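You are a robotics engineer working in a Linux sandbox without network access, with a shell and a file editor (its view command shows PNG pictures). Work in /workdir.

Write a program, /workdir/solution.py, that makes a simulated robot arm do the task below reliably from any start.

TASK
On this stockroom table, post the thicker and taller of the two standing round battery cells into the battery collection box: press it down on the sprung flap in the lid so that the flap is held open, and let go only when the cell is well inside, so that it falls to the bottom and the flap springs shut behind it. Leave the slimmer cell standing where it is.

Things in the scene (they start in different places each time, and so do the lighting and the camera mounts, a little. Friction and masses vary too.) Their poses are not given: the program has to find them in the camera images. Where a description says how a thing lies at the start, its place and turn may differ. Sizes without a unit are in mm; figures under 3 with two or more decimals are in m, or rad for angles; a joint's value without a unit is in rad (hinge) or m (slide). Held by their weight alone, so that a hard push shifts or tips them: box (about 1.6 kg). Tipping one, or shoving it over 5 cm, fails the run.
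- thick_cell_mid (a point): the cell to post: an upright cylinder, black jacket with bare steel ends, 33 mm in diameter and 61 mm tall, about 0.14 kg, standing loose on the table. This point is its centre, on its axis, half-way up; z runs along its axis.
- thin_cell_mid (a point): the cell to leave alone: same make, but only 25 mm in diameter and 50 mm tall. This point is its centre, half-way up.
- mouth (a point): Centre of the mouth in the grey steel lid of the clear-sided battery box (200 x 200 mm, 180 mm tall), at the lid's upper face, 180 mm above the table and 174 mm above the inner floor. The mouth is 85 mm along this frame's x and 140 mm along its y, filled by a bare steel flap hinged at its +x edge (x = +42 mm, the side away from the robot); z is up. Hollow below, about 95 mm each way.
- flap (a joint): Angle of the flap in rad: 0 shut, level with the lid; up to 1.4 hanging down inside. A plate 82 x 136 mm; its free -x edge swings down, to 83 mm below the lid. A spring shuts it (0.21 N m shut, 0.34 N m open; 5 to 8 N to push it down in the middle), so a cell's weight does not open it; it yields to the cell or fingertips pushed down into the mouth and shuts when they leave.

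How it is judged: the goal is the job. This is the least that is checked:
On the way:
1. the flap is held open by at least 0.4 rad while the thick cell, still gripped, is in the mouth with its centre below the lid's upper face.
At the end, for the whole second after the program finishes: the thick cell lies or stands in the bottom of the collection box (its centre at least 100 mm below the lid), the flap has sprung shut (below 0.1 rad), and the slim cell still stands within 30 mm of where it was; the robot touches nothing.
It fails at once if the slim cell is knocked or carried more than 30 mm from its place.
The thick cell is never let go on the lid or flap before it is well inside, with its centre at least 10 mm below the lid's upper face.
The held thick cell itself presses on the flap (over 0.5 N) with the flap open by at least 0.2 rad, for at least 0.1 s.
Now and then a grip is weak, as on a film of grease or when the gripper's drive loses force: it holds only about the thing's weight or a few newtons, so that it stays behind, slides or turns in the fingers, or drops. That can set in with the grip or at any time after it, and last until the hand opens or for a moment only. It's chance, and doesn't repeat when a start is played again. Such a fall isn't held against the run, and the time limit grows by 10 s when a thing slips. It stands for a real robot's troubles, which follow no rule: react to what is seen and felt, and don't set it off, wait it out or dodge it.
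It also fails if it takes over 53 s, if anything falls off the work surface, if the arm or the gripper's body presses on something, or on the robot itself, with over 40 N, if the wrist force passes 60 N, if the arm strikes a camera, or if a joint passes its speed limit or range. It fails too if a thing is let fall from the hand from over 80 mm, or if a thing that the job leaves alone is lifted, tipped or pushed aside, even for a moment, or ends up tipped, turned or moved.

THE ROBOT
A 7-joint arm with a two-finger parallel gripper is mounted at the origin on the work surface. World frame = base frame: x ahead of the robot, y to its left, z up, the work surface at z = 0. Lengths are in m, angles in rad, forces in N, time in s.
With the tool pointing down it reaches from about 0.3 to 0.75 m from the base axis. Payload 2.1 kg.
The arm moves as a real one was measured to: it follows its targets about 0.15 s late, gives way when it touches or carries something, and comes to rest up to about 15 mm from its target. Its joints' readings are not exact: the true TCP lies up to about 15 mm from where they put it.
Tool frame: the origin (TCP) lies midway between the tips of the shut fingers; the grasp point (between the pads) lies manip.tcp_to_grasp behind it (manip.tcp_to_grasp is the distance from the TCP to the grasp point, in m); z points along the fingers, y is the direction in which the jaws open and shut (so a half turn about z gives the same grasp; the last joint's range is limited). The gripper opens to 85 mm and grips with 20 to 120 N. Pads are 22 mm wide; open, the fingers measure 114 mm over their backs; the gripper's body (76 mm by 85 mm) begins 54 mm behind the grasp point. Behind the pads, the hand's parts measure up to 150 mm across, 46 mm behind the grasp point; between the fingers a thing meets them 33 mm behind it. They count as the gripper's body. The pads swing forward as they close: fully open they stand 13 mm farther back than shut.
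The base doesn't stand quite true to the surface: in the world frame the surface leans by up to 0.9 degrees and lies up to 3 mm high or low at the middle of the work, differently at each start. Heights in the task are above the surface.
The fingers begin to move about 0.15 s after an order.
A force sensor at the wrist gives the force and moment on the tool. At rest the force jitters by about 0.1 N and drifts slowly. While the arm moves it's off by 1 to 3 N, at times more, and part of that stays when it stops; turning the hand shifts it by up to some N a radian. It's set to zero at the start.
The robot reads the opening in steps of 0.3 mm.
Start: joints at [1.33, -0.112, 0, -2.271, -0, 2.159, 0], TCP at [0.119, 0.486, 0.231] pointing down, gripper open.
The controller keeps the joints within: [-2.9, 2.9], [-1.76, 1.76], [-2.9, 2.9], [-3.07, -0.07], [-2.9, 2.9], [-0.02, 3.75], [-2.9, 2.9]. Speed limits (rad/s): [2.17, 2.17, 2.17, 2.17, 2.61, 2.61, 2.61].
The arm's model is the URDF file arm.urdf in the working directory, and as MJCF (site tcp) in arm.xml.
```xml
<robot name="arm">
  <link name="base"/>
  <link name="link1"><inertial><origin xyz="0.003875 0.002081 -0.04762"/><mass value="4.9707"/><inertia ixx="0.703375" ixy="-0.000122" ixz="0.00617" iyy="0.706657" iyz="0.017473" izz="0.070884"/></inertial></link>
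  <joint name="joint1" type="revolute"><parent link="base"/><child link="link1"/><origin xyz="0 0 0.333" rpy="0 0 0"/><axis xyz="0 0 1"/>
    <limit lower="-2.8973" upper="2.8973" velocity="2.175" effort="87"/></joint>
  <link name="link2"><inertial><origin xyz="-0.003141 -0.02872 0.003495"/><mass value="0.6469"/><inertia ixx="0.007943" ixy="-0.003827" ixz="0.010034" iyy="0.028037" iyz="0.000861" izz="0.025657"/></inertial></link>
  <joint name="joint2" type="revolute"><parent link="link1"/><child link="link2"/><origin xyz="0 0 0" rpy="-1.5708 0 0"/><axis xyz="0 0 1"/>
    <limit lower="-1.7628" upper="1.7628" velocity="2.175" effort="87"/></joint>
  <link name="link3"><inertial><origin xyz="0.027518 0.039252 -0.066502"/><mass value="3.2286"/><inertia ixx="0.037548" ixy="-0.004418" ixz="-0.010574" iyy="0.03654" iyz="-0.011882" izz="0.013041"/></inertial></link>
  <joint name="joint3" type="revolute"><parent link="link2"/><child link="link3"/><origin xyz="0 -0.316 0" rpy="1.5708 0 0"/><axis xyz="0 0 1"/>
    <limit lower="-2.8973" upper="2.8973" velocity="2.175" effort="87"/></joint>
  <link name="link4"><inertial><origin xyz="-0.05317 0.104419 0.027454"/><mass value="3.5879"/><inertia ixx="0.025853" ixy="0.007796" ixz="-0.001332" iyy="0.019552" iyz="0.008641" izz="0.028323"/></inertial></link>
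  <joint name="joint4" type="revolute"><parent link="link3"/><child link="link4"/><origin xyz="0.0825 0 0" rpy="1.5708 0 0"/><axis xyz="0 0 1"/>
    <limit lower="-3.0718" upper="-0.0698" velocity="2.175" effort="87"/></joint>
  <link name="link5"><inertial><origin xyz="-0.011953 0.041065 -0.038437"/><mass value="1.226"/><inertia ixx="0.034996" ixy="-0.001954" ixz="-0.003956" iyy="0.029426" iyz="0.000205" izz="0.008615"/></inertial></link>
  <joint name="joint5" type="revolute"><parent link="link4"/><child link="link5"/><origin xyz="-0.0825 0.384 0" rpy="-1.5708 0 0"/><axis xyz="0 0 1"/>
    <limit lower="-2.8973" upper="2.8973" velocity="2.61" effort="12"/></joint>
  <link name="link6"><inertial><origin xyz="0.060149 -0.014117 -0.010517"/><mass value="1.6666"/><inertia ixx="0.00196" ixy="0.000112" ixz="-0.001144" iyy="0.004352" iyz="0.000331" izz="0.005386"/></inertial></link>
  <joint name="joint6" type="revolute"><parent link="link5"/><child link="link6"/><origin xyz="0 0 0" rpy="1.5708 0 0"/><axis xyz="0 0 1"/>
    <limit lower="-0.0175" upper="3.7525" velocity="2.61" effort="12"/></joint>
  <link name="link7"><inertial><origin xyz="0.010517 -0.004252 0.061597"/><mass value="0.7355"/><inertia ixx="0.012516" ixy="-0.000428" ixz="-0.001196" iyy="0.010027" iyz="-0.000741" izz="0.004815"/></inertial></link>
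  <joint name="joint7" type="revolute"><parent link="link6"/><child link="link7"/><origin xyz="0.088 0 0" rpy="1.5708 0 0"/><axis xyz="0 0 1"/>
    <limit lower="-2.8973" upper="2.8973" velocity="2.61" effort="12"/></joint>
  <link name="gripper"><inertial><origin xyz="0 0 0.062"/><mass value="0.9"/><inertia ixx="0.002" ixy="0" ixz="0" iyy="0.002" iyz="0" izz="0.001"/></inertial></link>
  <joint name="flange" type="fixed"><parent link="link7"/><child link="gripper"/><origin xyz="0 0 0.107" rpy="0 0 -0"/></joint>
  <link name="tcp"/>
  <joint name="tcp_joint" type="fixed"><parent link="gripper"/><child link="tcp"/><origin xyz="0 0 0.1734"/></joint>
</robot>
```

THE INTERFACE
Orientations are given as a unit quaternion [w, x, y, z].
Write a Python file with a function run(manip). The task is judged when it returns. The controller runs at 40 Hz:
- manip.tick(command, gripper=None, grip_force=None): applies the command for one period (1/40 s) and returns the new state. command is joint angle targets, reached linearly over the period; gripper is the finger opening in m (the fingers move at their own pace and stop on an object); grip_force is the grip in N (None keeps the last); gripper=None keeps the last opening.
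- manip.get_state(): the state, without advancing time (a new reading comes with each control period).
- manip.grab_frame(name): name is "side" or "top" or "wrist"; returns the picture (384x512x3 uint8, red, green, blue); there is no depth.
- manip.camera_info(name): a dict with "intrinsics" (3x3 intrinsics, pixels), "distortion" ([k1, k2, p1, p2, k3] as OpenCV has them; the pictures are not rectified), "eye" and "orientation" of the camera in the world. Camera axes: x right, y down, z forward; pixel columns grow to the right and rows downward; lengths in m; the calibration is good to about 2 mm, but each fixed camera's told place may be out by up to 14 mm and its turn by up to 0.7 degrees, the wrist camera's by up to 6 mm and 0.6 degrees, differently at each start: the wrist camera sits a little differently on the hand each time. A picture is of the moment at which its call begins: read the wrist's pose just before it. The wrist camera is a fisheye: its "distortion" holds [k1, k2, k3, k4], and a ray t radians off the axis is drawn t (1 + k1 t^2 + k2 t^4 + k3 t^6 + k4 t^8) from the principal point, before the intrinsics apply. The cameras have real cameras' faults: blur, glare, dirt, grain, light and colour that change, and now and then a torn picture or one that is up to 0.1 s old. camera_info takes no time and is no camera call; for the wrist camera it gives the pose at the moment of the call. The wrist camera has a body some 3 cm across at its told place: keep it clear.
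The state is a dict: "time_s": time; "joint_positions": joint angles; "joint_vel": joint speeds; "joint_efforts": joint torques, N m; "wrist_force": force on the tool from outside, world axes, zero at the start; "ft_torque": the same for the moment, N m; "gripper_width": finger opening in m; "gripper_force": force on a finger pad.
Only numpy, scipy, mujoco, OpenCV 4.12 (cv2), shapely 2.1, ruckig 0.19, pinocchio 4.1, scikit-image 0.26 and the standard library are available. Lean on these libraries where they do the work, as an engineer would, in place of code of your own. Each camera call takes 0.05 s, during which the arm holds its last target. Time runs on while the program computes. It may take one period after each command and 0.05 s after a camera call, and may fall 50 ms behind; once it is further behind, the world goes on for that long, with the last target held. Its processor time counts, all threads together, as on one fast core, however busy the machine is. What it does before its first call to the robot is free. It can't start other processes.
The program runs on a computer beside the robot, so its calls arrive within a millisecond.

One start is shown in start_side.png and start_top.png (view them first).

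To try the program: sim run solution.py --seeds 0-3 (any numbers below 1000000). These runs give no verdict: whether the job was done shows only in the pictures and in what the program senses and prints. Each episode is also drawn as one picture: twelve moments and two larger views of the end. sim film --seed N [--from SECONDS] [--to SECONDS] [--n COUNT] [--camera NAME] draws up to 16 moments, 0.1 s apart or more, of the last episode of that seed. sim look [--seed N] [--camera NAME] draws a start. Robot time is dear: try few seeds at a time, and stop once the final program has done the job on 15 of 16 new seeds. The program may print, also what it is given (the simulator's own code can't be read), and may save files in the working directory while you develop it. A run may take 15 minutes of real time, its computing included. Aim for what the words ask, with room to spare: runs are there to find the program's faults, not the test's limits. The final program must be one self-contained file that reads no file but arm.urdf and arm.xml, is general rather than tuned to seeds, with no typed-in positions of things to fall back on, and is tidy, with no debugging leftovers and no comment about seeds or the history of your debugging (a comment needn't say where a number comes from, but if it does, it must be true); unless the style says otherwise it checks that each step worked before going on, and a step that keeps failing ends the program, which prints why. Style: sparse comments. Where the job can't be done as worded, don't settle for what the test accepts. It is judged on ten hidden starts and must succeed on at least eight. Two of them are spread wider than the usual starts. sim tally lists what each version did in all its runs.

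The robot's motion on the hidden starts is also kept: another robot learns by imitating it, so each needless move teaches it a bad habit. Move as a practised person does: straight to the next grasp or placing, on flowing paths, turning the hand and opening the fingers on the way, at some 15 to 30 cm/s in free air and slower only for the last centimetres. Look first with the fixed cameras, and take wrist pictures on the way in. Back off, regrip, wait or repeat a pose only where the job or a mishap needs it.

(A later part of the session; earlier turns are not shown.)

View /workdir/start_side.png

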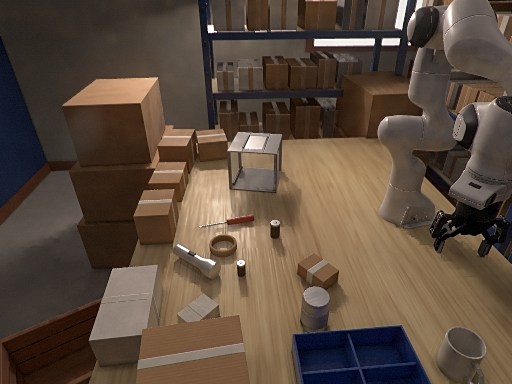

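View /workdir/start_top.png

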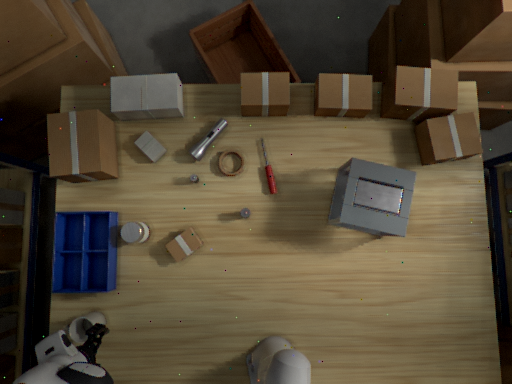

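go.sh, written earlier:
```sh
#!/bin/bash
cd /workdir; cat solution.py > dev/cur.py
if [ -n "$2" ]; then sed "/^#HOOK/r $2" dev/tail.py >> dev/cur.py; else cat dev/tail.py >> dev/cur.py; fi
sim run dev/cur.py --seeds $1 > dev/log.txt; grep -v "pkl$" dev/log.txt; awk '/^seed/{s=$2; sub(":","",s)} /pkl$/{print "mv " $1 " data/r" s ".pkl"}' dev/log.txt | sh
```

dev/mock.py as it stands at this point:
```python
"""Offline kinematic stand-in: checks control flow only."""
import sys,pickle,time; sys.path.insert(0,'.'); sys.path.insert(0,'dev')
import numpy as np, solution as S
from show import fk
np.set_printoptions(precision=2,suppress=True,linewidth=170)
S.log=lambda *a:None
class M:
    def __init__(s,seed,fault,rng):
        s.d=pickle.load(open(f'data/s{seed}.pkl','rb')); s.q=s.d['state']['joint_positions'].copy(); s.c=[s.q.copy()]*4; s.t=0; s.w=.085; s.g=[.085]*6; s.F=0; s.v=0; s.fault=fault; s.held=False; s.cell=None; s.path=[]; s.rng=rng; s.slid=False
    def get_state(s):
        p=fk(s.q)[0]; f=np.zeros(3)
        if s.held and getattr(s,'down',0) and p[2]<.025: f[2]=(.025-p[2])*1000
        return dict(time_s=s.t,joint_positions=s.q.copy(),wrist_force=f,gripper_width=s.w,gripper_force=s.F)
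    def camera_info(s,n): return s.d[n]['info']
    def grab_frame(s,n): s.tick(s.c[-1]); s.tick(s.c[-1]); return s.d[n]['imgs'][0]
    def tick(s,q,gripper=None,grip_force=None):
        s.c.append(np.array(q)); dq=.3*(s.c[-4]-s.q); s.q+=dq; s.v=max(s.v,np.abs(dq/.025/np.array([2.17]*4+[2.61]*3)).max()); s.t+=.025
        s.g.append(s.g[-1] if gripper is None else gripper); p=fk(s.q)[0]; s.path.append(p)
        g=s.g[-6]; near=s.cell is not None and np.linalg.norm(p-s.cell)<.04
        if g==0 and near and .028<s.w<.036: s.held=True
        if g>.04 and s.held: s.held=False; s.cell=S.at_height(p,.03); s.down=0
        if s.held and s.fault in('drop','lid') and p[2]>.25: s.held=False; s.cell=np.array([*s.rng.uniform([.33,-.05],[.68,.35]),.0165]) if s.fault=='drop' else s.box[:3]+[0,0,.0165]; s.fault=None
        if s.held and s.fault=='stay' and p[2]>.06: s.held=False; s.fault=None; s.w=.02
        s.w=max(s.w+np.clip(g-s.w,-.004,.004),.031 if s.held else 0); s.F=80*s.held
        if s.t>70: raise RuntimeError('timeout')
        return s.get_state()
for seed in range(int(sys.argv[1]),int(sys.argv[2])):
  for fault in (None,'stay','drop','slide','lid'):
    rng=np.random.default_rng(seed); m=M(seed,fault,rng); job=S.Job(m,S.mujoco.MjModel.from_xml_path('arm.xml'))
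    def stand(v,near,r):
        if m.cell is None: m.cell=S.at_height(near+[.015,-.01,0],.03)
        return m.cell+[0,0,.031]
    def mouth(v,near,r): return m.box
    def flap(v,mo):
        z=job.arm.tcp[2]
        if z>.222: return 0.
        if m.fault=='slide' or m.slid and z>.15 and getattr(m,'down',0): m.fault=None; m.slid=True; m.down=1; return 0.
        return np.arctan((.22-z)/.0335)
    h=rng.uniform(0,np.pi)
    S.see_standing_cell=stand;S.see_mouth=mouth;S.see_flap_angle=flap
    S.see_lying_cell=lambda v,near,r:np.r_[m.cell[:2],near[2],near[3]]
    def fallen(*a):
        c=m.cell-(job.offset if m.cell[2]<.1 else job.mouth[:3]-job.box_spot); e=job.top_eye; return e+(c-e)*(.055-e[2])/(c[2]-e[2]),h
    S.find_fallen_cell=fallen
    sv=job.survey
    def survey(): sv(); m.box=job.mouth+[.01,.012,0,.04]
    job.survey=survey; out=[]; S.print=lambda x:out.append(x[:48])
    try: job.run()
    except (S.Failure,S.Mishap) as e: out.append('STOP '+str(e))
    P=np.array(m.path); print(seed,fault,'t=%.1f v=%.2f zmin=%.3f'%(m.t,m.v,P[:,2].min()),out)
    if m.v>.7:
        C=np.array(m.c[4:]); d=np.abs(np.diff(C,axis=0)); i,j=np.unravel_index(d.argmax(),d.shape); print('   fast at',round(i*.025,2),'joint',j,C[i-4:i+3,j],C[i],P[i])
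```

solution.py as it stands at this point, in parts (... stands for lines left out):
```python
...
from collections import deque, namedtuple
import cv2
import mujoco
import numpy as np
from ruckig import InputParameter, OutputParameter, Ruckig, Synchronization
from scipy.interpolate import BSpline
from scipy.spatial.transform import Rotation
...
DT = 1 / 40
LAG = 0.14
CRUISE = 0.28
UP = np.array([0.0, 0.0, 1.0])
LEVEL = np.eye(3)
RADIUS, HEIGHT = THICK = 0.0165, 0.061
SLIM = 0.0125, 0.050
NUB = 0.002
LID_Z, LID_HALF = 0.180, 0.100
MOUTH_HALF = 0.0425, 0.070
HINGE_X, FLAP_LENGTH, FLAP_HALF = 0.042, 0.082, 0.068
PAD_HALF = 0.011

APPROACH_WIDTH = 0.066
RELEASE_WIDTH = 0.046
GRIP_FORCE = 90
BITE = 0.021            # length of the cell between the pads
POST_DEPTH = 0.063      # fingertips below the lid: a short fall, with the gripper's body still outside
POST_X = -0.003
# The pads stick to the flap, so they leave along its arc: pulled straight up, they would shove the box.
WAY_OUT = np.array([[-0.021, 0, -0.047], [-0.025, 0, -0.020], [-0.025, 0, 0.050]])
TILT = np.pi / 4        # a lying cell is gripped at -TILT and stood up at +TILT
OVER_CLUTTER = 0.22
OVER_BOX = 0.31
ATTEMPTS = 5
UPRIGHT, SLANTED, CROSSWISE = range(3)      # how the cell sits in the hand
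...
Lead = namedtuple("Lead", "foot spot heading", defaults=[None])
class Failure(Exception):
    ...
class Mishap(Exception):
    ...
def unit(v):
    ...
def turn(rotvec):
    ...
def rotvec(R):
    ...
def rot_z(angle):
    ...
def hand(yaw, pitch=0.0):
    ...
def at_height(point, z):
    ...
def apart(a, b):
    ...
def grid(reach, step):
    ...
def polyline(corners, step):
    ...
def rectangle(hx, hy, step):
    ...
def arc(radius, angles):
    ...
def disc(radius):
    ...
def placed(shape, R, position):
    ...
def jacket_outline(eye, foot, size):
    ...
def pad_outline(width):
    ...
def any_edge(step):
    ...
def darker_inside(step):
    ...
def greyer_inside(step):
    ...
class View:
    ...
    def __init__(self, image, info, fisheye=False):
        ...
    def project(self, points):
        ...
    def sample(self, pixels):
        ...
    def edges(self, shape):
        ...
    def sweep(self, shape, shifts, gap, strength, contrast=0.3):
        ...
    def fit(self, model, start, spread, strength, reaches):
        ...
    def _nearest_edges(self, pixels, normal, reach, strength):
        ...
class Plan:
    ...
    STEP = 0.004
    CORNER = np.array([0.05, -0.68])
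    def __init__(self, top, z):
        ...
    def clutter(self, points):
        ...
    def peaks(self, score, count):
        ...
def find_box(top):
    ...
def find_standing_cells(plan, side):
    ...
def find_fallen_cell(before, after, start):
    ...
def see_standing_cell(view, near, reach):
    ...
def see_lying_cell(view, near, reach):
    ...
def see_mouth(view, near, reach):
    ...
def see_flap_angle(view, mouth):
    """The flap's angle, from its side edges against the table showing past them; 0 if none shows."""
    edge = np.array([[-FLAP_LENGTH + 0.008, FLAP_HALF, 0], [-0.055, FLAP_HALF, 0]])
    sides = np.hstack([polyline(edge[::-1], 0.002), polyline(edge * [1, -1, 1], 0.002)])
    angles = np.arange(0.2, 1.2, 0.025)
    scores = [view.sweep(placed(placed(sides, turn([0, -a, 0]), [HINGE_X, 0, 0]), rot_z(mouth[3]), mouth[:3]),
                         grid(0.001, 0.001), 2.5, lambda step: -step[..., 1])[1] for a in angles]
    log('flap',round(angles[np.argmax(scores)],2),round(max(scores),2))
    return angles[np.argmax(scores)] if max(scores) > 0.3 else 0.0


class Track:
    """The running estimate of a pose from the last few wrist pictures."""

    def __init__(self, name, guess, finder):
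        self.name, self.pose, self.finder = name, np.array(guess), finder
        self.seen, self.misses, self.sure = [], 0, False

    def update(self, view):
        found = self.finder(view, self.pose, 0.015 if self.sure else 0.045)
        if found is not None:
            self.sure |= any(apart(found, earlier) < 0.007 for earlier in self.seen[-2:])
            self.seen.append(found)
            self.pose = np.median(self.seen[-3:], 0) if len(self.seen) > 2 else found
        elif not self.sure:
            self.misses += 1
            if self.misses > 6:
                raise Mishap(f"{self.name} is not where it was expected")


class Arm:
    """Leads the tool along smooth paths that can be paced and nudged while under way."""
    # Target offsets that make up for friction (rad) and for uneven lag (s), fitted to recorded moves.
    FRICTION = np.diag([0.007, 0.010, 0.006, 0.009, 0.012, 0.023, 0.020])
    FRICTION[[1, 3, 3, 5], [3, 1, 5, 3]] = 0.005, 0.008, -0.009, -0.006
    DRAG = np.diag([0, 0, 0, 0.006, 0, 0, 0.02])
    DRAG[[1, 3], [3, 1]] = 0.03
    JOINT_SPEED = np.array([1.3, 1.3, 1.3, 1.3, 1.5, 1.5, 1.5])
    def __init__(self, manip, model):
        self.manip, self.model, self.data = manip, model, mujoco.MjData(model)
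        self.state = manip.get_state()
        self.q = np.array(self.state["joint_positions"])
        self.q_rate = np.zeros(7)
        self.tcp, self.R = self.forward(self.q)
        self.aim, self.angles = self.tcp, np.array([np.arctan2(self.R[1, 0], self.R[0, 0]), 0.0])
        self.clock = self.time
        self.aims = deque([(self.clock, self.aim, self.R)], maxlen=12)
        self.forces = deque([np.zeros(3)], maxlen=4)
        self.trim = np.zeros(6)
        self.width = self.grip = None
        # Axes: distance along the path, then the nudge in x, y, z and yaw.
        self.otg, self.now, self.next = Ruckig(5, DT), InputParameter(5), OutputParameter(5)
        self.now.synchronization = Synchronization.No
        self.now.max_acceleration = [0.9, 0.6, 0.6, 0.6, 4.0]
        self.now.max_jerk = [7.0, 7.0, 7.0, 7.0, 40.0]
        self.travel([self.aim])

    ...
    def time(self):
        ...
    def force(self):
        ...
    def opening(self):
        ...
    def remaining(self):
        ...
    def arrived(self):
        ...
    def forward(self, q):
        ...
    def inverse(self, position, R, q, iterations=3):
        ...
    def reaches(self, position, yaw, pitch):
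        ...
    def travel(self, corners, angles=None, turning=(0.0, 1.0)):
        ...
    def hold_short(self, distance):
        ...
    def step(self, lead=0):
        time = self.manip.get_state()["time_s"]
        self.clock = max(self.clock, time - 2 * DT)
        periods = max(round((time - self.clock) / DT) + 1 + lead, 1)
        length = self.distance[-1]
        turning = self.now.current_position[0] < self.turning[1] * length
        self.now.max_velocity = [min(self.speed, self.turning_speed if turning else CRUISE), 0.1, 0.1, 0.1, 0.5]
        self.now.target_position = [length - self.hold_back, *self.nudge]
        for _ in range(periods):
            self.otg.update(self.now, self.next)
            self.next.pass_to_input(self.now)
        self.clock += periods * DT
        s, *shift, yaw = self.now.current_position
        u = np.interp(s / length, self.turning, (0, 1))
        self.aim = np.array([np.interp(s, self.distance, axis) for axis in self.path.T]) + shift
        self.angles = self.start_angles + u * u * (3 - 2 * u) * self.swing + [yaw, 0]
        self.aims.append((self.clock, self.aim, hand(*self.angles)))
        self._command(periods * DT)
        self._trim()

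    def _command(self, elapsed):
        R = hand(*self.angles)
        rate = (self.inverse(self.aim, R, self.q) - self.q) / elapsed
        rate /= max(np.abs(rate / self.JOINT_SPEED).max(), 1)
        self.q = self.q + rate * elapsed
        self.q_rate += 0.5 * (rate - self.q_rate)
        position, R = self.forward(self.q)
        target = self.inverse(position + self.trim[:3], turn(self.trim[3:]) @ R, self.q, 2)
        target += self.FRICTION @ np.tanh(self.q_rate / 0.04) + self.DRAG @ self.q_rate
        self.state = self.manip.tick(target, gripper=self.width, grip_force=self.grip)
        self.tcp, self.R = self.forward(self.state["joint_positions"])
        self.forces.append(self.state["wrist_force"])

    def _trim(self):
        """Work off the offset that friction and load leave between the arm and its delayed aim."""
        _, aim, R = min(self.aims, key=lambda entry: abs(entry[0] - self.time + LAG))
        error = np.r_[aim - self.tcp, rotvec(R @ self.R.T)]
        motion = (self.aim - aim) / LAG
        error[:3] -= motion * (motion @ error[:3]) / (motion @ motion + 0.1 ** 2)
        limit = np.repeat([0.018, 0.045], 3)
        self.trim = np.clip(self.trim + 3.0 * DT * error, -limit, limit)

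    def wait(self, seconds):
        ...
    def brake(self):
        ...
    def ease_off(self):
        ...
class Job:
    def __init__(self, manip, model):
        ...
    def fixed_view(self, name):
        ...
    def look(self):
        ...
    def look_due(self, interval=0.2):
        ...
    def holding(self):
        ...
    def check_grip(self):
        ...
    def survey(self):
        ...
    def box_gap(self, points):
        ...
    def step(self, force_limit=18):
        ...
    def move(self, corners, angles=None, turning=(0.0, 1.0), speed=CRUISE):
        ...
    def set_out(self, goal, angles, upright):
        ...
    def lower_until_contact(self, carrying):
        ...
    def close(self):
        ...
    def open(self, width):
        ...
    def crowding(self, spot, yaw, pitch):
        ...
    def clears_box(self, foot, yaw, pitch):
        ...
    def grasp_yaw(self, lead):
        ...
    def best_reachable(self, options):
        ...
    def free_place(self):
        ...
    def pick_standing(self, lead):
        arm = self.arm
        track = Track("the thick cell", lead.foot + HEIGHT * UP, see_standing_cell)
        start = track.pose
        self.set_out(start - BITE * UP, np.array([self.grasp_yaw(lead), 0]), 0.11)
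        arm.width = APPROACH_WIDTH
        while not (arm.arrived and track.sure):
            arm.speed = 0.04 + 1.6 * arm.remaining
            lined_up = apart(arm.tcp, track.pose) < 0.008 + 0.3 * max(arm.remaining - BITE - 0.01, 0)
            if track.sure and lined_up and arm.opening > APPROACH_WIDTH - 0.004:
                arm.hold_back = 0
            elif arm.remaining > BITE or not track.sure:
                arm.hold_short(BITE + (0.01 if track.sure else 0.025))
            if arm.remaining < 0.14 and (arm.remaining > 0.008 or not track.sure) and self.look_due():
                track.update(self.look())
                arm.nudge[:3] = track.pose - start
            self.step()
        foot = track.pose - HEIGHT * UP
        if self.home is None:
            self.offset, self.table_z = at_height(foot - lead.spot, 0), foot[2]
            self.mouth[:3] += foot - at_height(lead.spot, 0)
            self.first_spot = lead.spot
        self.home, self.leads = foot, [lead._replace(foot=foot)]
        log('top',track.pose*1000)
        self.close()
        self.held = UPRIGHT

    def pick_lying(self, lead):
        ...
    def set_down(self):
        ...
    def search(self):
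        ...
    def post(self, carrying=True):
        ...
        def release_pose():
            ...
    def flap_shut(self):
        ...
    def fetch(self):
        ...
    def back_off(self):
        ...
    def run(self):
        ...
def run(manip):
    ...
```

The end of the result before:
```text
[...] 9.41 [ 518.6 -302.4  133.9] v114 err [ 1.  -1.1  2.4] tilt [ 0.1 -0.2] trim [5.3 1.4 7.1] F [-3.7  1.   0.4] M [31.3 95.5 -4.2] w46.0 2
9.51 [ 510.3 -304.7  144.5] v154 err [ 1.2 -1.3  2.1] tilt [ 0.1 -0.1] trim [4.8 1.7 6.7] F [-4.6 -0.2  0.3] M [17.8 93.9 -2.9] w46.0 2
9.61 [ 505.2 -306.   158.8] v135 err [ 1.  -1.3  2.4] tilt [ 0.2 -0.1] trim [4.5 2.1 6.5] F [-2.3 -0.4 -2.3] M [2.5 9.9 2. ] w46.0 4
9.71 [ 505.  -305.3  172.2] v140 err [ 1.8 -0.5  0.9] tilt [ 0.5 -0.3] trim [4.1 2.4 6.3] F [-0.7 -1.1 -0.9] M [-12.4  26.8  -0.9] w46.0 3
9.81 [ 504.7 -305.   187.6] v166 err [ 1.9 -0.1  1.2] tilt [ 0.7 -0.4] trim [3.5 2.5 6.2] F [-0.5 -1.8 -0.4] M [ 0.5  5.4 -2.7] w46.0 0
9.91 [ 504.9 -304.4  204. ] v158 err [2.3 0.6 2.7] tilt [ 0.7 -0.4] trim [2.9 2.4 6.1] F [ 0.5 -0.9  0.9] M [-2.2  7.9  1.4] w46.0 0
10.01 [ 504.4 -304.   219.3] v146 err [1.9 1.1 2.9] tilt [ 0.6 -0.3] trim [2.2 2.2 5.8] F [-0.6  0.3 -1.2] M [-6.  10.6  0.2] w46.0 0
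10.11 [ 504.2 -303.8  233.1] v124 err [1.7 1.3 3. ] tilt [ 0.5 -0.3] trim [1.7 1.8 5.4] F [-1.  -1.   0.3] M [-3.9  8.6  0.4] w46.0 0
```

```bash
cd /workdir; cp dev/mock.py dev/mock_dbg.py; python3 - <<'E'
s=open('dev/mock_dbg.py').read()
s=s.replace("for fault in (None,'stay','drop','slide','lid')","for fault in ('drop',)")
s=s.replace("    job.survey=survey;","""    st=job.arm.step
    def step(lead=0):
        st(lead); a=job.arm
        if 16.3<a.time<17.3: print(round(a.time,3),a.q,m.c[-1],a.angles,a.trim*100)
    job.arm.step=step
    job.survey=survey;""")
open('dev/mock_dbg.py','w').write(s)
E
python3 dev/mock_dbg.py 10 11 | cut -c1-200; rm dev/mock_dbg.py
```

```text
16.3 [ 0.32 -0.45 -0.   -2.75 -0.01  2.62  0.02] [ 0.33 -0.45 -0.   -2.75 -0.02  2.61  0.05] [0.31 0.32] [ 0.43  0.85  0.22 -0.11  2.76 -4.5 ]
16.325 [ 0.31 -0.46 -0.   -2.76  0.01  2.63 -0.01] [ 0.33 -0.46 -0.   -2.76 -0.01  2.62  0.02] [0.33 0.34] [ 0.45  0.84  0.21 -0.2   2.78 -4.5 ]
16.35 [ 0.31 -0.47 -0.   -2.78  0.02  2.65 -0.05] [ 0.32 -0.46 -0.   -2.77  0.01  2.64 -0.01] [0.36 0.35] [ 0.46  0.84  0.21 -0.29  2.79 -4.5 ]
16.375 [ 0.3  -0.47 -0.   -2.78  0.04  2.66 -0.09] [ 0.31 -0.47 -0.   -2.77  0.02  2.65 -0.05] [0.38 0.37] [ 0.46  0.83  0.21 -0.36  2.79 -4.5 ]
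16.4 [ 0.29 -0.48 -0.   -2.79  0.06  2.68 -0.13] [ 0.3  -0.47 -0.   -2.78  0.03  2.67 -0.08] [0.4  0.38] [ 0.47  0.83  0.2  -0.42  2.78 -4.49]
16.425 [ 0.29 -0.48 -0.   -2.8   0.08  2.69 -0.16] [ 0.3  -0.47 -0.   -2.79  0.05  2.68 -0.11] [0.42 0.4 ] [ 0.47  0.82  0.2  -0.46  2.74 -4.45]
16.45 [ 0.28 -0.48 -0.   -2.81  0.11  2.7  -0.2 ] [ 0.29 -0.48 -0.   -2.8   0.07  2.69 -0.15] [0.44 0.41] [ 0.47  0.81  0.19 -0.49  2.69 -4.38]
16.475 [ 0.28 -0.49 -0.   -2.82  0.13  2.71 -0.24] [ 0.29 -0.48 -0.   -2.81  0.09  2.71 -0.18] [0.46 0.43] [ 0.47  0.79  0.19 -0.5   2.61 -4.26]
16.5 [ 0.27 -0.49 -0.   -2.82  0.15  2.72 -0.28] [ 0.28 -0.48  0.   -2.81  0.11  2.72 -0.22] [0.48 0.45] [ 0.47  0.78  0.18 -0.49  2.5  -4.1 ]
16.525 [ 0.27 -0.49 -0.   -2.83  0.18  2.73 -0.31] [ 0.28 -0.49  0.   -2.82  0.13  2.73 -0.26] [0.51 0.46] [ 0.46  0.76  0.17 -0.45  2.37 -3.89]
16.55 [ 0.26 -0.49 -0.   -2.83  0.2   2.74 -0.35] [ 0.27 -0.49  0.   -2.83  0.16  2.74 -0.3 ] [0.53 0.48] [ 0.46  0.73  0.17 -0.4   2.19 -3.63]
16.575 [ 0.26 -0.5  -0.   -2.84  0.23  2.74 -0.39] [ 0.27 -0.49  0.   -2.83  0.18  2.75 -0.34] [0.55 0.49] [ 0.45  0.71  0.16 -0.32  1.98 -3.3 ]
16.6 [ 0.26 -0.5  -0.   -2.84  0.25  2.75 -0.43] [ 0.26 -0.49  0.   -2.84  0.21  2.76 -0.38] [0.57 0.51] [ 0.44  0.68  0.16 -0.21  1.73 -2.92]
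16.625 [ 0.25 -0.5  -0.   -2.84  0.28  2.75 -0.46] [ 0.26 -0.49  0.   -2.84  0.25  2.77 -0.43] [0.59 0.52] [ 0.43  0.65  0.16 -0.08  1.45 -2.48]
16.65 [ 0.25 -0.5  -0.   -2.84  0.31  2.76 -0.5 ] [ 0.25 -0.49  0.   -2.85  0.28  2.77 -0.48] [0.61 0.53] [ 0.42  0.61  0.15  0.08  1.12 -1.98]
16.675 [ 0.24 -0.5  -0.   -2.85  0.33  2.76 -0.54] [ 0.25 -0.49  0.   -2.85  0.32  2.78 -0.53] [0.63 0.55] [ 0.41  0.57  0.15  0.26  0.75 -1.42]
16.7 [ 0.24 -0.5  -0.   -2.85  0.36  2.76 -0.58] [ 0.24 -0.49  0.   -2.85  0.35  2.78 -0.58] [0.65 0.56] [ 0.4   0.53  0.15  0.48  0.35 -0.81]
16.725 [ 0.24 -0.5  -0.   -2.85  0.39  2.76 -0.61] [ 0.24 -0.49  0.   -2.85  0.39  2.79 -0.64] [0.67 0.58] [ 0.38  0.48  0.15  0.71 -0.09 -0.14]
16.75 [ 0.23 -0.5  -0.   -2.85  0.41  2.76 -0.65] [ 0.23 -0.49  0.   -2.85  0.44  2.78 -0.7 ] [0.69 0.59] [ 0.37  0.43  0.15  0.98 -0.57  0.58]
16.775 [ 0.23 -0.5  -0.   -2.85  0.44  2.76 -0.69] [ 0.23 -0.49 -0.   -2.84  0.48  2.77 -0.76] [0.71 0.6 ] [ 0.36  0.37  0.16  1.28 -1.09  1.34]
16.8 [ 0.22 -0.5  -0.   -2.85  0.47  2.76 -0.73] [ 0.22 -0.48 -0.   -2.83  0.53  2.75 -0.82] [0.72 0.62] [ 0.34  0.31  0.16  1.6  -1.64  2.14]
16.825 [ 0.21 -0.5  -0.   -2.85  0.49  2.75 -0.76] [ 0.21 -0.48 -0.   -2.83  0.57  2.74 -0.89] [0.74 0.63] [ 0.32  0.24  0.16  1.95 -2.23  2.97]
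16.85 [ 0.21 -0.49 -0.   -2.85  0.52  2.75 -0.8 ] [ 0.2  -0.48 -0.   -2.82  0.62  2.73 -0.96] [0.76 0.64] [ 0.31  0.17  0.17  2.33 -2.88  3.82]
16.875 [ 0.2  -0.49 -0.   -2.85  0.54  2.75 -0.84] [ 0.19 -0.47 -0.   -2.82  0.66  2.73 -1.02] [0.78 0.65] [ 0.29  0.1   0.17  2.73 -3.6   4.5 ]
16.9 [ 0.19 -0.49 -0.   -2.85  0.57  2.74 -0.88] [ 0.18 -0.47 -0.   -2.82  0.71  2.72 -1.09] [0.79 0.67] [ 0.27  0.02  0.18  3.14 -4.37  4.5 ]
16.925 [ 0.18 -0.49 -0.   -2.85  0.59  2.74 -0.91] [ 0.17 -0.47 -0.   -2.82  0.75  2.72 -1.15] [0.81 0.68] [ 0.25 -0.07  0.18  3.56 -4.5   4.5 ]
16.95 [ 0.17 -0.49 -0.   -2.84  0.61  2.73 -0.95] [ 0.16 -0.47 -0.   -2.82  0.79  2.7  -1.2 ] [0.82 0.69] [ 0.23 -0.17  0.19  3.99 -4.5   4.5 ]
16.975 [ 0.16 -0.48 -0.   -2.84  0.64  2.72 -0.99] [ 0.14 -0.47 -0.   -2.81  0.81  2.69 -1.24] [0.84 0.7 ] [ 0.21 -0.27  0.19  4.43 -4.5   4.5 ]
17.0 [ 0.16 -0.48 -0.   -2.84  0.66  2.72 -1.03] [ 0.12 -0.46 -0.   -2.81  0.84  2.67 -1.29] [0.85 0.71] [ 0.18 -0.37  0.2   4.5  -4.5   4.5 ]
17.025 [ 0.14 -0.48 -0.   -2.84  0.68  2.71 -1.06] [ 0.11 -0.46 -0.   -2.81  0.86  2.66 -1.32] [0.86 0.72] [ 0.16 -0.48  0.2   4.5  -4.5   4.5 ]
17.05 [ 0.13 -0.47 -0.   -2.84  0.7   2.7  -1.1 ] [ 0.09 -0.45 -0.   -2.8   0.87  2.64 -1.36] [0.88 0.73] [ 0.14 -0.59  0.21  4.5  -4.5   4.5 ]
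17.075 [ 0.12 -0.47 -0.   -2.83  0.72  2.69 -1.14] [ 0.08 -0.45 -0.   -2.8   0.89  2.63 -1.4 ] [0.89 0.73] [ 0.13 -0.7   0.22  4.5  -4.5   4.5 ]
17.1 [ 0.11 -0.46 -0.   -2.83  0.74  2.68 -1.18] [ 0.06 -0.45 -0.   -2.79  0.9   2.61 -1.43] [0.9  0.74] [ 0.11 -0.82  0.23  4.5  -4.5   4.5 ]
17.125 [ 0.1  -0.46 -0.   -2.83  0.76  2.67 -1.21] [ 0.04 -0.44 -0.   -2.79  0.92  2.6  -1.47] [0.91 0.75] [ 0.1  -0.94  0.24  4.5  -4.5   4.5 ]
17.15 [ 0.09 -0.45 -0.   -2.82  0.78  2.66 -1.25] [ 0.02 -0.43 -0.   -2.79  0.93  2.58 -1.5 ] [0.92 0.76] [ 0.1  -1.06  0.25  4.5  -4.5   4.5 ]
17.175 [ 0.08 -0.44 -0.   -2.82  0.8   2.65 -1.29] [ 0.01 -0.43 -0.   -2.78  0.94  2.56 -1.54] [0.93 0.76] [ 0.1  -1.18  0.26  4.5  -4.5   4.5 ]
17.2 [ 0.06 -0.44 -0.   -2.82  0.82  2.64 -1.33] [-0.01 -0.42 -0.   -2.77  0.95  2.55 -1.57] [0.93 0.77] [ 0.1  -1.31  0.27  4.5  -4.5   4.5 ]
17.225 [ 0.05 -0.43 -0.   -2.81  0.84  2.62 -1.36] [-0.03 -0.41 -0.   -2.77  0.97  2.53 -1.61] [0.94 0.77] [ 0.11 -1.43  0.27  4.5  -4.5   4.5 ]
17.25 [ 0.04 -0.42 -0.   -2.81  0.86  2.61 -1.4 ] [-0.05 -0.4  -0.   -2.76  0.98  2.51 -1.65] [0.95 0.78] [ 0.12 -1.56  0.28  4.5  -4.5   4.5 ]
17.275 [ 0.02 -0.42 -0.   -2.8   0.88  2.6  -1.44] [-0.07 -0.39 -0.   -2.76  0.99  2.5  -1.68] [0.95 0.78] [ 0.14 -1.68  0.28  4.5  -4.5   4.5 ]
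10 drop t=30.3 v=1.00 zmin=0.013 ['Mishap: the cell slipped out of the fingers', 'The thick cell is in the box and the flap has sh']
   fast at 16.82 joint 6 [-0.7  -0.76 -0.82 -0.89 -0.96 -1.02 -1.09] [ 0.2  -0.48 -0.   -2.82  0.62  2.73 -0.96] [0.44 0.11 0.22]
```

```bash
cd /workdir; python3 - <<'E'
s=open('solution.py').read()
def rep(a,b):
    global s
    assert s.count(a)==1,a
    s=s.replace(a,b)
rep("POST_DEPTH = 0.063 ","POST_DEPTH = 0.062 ")
rep("""        self.q_rate = np.zeros(7)
""","""        self.target, self.q_rate, self.pace = self.q, np.zeros(7), CRUISE
""")
rep("""        self.now.max_velocity = [min(self.speed, self.turning_speed if turning else CRUISE), 0.1, 0.1, 0.1, 0.5]
""","""        speed = min(self.speed, self.pace, self.turning_speed if turning else CRUISE)
        self.now.max_velocity = [speed, 0.1, 0.1, 0.1, 0.5]
""")
a=s.index("    def _command(self"); b=s.index("        self.tcp, self.R = self.forward(self.state")
s=s[:a]+'''    def _command(self, elapsed):
        R = hand(*self.angles)
        q = self.inverse(self.aim, R, self.q)
        self.q_rate += 0.5 * ((q - self.q) / elapsed - self.q_rate)
        self.q = q
        load = np.abs(self.q_rate / self.JOINT_SPEED).max() / 0.75
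        self.pace = max(self.now.current_velocity[0] / load, 0.02) if load > 0.5 else CRUISE
        target = self.inverse(self.aim + self.trim[:3], turn(self.trim[3:]) @ R, q, 2)
        target += self.FRICTION @ np.tanh(self.q_rate / 0.04) + self.DRAG @ self.q_rate
        most = self.JOINT_SPEED * elapsed
        self.target = self.target + np.clip(target - self.target, -most, most)
        self.state = self.manip.tick(self.target, gripper=self.width, grip_force=self.grip)
'''+s[b:]
rep("[1.3, 1.3, 1.3, 1.3, 1.5, 1.5, 1.5]","[1.4, 1.4, 1.4, 1.4, 1.7, 1.7, 1.7]")
rep("self.trim + 3.0 * DT * error,","self.trim + 3.0 * DT * np.clip(error, -limit / 2, limit / 2),")
rep("""            self.pose = np.median(self.seen[-3:], 0) if len(self.seen) > 2 else found
""","""            if len(self.seen) > 2:
                self.pose = np.median(self.seen[-3:], 0)
            else:
                self.pose = np.r_[found[:2], self.pose[2], found[3:]]
""")
rep("if arm.remaining < 0.14 and (arm","if arm.remaining < 0.125 and (arm")
rep("self.sure |= any(apart(found, earlier) < 0.007 for","self.sure |= any(apart(found, earlier) < 0.008 for")
rep("        while not (arm.arrived and track.sure):","        while not (arm.arrived and track.sure and len(track.seen) > 2):")
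rep("(arm.remaining > 0.008 or not track.sure) and self.look_due()","(arm.remaining > 0.008 or arm.arrived) and self.look_due()")
rep("""        elif not self.sure:
            self.misses += 1""","""        elif not self.sure or len(self.seen) < 3:
            self.misses += 1""")
open('solution.py','w').write(s)
E
python3 dev/mock.py 0 12 | cut -c1-60 | awk '{print}' | column -c 200
cat > dev/h_base.txt <<'E'
_tick=Rec.tick; _S=dict(t=None,done=False)
def tick(s,q,gripper=None,grip_force=None):
    j=_J[0]; a=j.arm
    if _S['t'] is None and gripper==0 and j.holding() and a.state['gripper_force']>40 and trigger(j,a): _S['t']=a.time; log('EMULATED WEAK GRIP')
    on=_S['t'] is not None and not _S['done']
    if on and (gripper>0 or a.time>_S['t']+DUR): _S['done']=True; on=False
    st=_tick(s,q,LOOSE if on else gripper,grip_force)
    if on: st=dict(st,gripper_force=90.)
    return st
Rec.tick=tick
E
(echo "DUR,LOOSE=.25,.037
def trigger(j,a): return a.tcp[2]>.16"; cat dev/h_base.txt) > dev/h_drop.py
(echo "DUR,LOOSE=99,.0329
def trigger(j,a): return j.box_gap(a.tcp)<0 and a.tcp[2]<j.mouth[2]+.05"; cat dev/h_base.txt) > dev/h_slide.py
(echo "DUR,LOOSE=.65,.035
def trigger(j,a): return True"; cat dev/h_base.txt) > dev/h_stay.py
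dev/go.sh 12-13 dev/h_drop.py | cut -c1-200 | grep -v Lead
```

```text
seed 12: ran (33.53 s, 0.71 s of it while the program computed)
  peaks (forces smoothed over 0.04 s; joint_speed as a share of its limit): {'wrist_N': 10.93, 'joint_speed': 0.58}
  printed:
    2.38 cell [503.55 359.8   91.68] 0.87 0.65
    2.62 cell [510.92 358.29  73.31] 0.9 0.88
    2.88 cell [514.74 357.41  61.57] 0.96 0.93
    3.12 cell [514.36 357.47  60.69] 0.95 1.0
    3.38 cell [514.06 357.6   61.33] 0.94 1.0
    3.73 top [514.36 357.47  63.33]
    4.12 grasp [513.52 357.7   43.34] 0.030987999999999998 64.03160333633423
    4.92 EMULATED WEAK GRIP
    Mishap: the grip went slack
    8.78 fallen (np.float32(0.8623719), array([0.44, 0.32, 0.06]), np.float64(0.0)) [0.43 0.32 0.06] 0.6921169
    9.20 fallen (np.float32(0.86352974), array([0.44, 0.32, 0.06]), np.float64(0.3490658503988659)) [0.43 0.32 0.06] 0.7043348
    11.53 lying [449.83 309.79  18.83] 0.0 0.41
    11.75 lying [447.33 309.79  18.83] -0.09 0.51
    13.62 grasp [443.2  310.39  14.59] 0.030987999999999998 60.82795858383179
    25.40 cell [ 384.29 -279.69   61.63] 0.93 0.98
    25.65 cell [ 382.85 -277.5    67.25] 0.9 0.82
    25.90 cell [ 383.69 -276.24   63.88] 0.95 1.0
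    26.15 cell [ 383.05 -275.44   65.11] 0.94 1.0
    26.45 top [ 383.05 -276.24   67.11]
    26.85 grasp [ 381.39 -275.88   45.47] 0.030987999999999998 64.05464172363281
    28.60 lid [ 431.84  -76.39  181.83 -305.89   -1.74   -5.86] 0.93 0.91
    28.85 lid [ 431.08  -78.88  185.52 -302.45   -2.77   -3.17] 0.97 1.0
    29.10 lid [ 430.62  -77.99  186.6  -302.25   -3.44  -13.82] 0.96 0.93
    29.35 lid [ 430.    -77.52  185.85 -301.44   -6.03  -18.34] 0.95 0.99
    29.60 lid [ 429.82  -77.4   186.01 -301.63   -4.95  -17.07] 0.95 1.0
    29.95 flap 0.6 0.67
    29.95 pressed 19 17
    30.12 flap 0.85 0.57
    30.12 pressed 32 39
    30.73 release [ -4.27   1.7  -64.09] [-3.83  1.71 -1.15]
    32.12 lid [ 430.96  -77.64  186.85 -298.47   -3.68  -11.01] 0.97 1.0
    32.12 BOX MOVED [0.95 0.17 0.85]
    32.12 flap 0.2 0.06
    The thick cell is in the box and the flap has shut.
    mount [-0.84 -1.87 -5.02 -0.82 -1.78 -4.4  -0.73 -1.79 -4.64]
seed 13: ran (34.68 s, 0.92 s of it while the program computed)
  peaks (forces smoothed over 0.04 s; joint_speed as a share of its limit): {'wrist_N': 9.8, 'joint_speed': 0.53}
  printed:
    2.83 cell [558.15 229.66  89.37] 0.88 0.75
    3.08 cell [559.45 234.86  69.05] 0.96 0.98
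    3.33 cell [560.6  236.56  63.93] 0.93 0.98
    3.58 cell [560.57 236.79  62.36] 0.96 1.0
    3.83 cell [560.19 236.66  63.53] 0.96 0.98
    4.18 top [560.57 236.66  65.53]
    4.58 grasp [559.56 237.41  44.93] 0.030987999999999998 63.96304249763489
    5.38 EMULATED WEAK GRIP
    Mishap: the grip went slack
    9.93 fallen (np.float32(0.79206127), array([0.61, 0.13, 0.06]), np.float64(2.443460952792061)) [0.61 0.13 0.06] 0.7304085
    10.30 fallen (np.float32(0.7975483), array([0.61, 0.13, 0.06]), np.float64(2.443460952792061)) [0.6  0.13 0.06] 0.7429754
    13.00 lying [620.37 135.87  21.03] 2.09 0.47
    13.22 lying [607.87 123.37  21.03] 2.18 0.53
    13.47 lying [585.37 103.37  21.03] 2.44 0.45
    13.72 lying [607.87 123.37  21.03] 2.18 0.6
    15.50 grasp [613.31 118.98  14.5 ] 0.030987999999999998 69.4974160194397
    26.10 cell [418.23  84.33  60.33] 0.96 1.0
    26.35 cell [417.58  85.34  61.4 ] 0.96 1.0
    26.60 cell [416.57  85.62  63.64] 0.95 1.0
    26.85 cell [416.23  86.35  63.11] 0.97 1.0
    27.10 cell [415.93  86.49  63.74] 0.95 1.0
    27.25 top [416.23  86.35  65.64]
    27.65 grasp [414.1   86.72  43.03] 0.030987999999999998 66.19066715240479
    29.80 lid [ 629.26 -197.81  189.05 -214.82    1.32    5.73] 0.94 0.92
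    30.05 lid [ 632.32 -199.82  186.97 -224.44   -1.92   -3.28] 0.96 1.0
    30.30 lid [ 631.78 -200.13  184.97 -225.97   -1.75   -3.74] 0.96 1.0
    30.55 lid [ 631.73 -199.53  185.5  -225.72   -0.92   -2.58] 0.94 0.97
    30.80 lid [ 631.64 -199.51  185.26 -226.     -0.93   -0.69] 0.94 1.0
    31.15 flap 0.55 0.73
    31.15 pressed 17 17
    31.35 flap 0.82 0.62
    31.35 pressed 31 40
    31.93 release [ -4.28  -1.27 -64.99] [-3.75  0.91 -1.49]
    33.33 lid [ 638.8  -200.06  185.39 -219.99    2.48   10.73] 0.95 0.85
    33.33 BOX MOVED [7.02 1.03 0.13]
    33.33 flap 0.2 0.05
    The thick cell is in the box and the flap has shut.
    mount [ 1.18 -5.34 -3.48  2.   -5.42 -3.12  1.54 -5.28 -3.9 ]
seed 12 drawn, picture: /workdir/pics/film_37_12.png
seed 13 drawn, picture: /workdir/pics/film_37_13.png
2 run
bash: column: command not found
```

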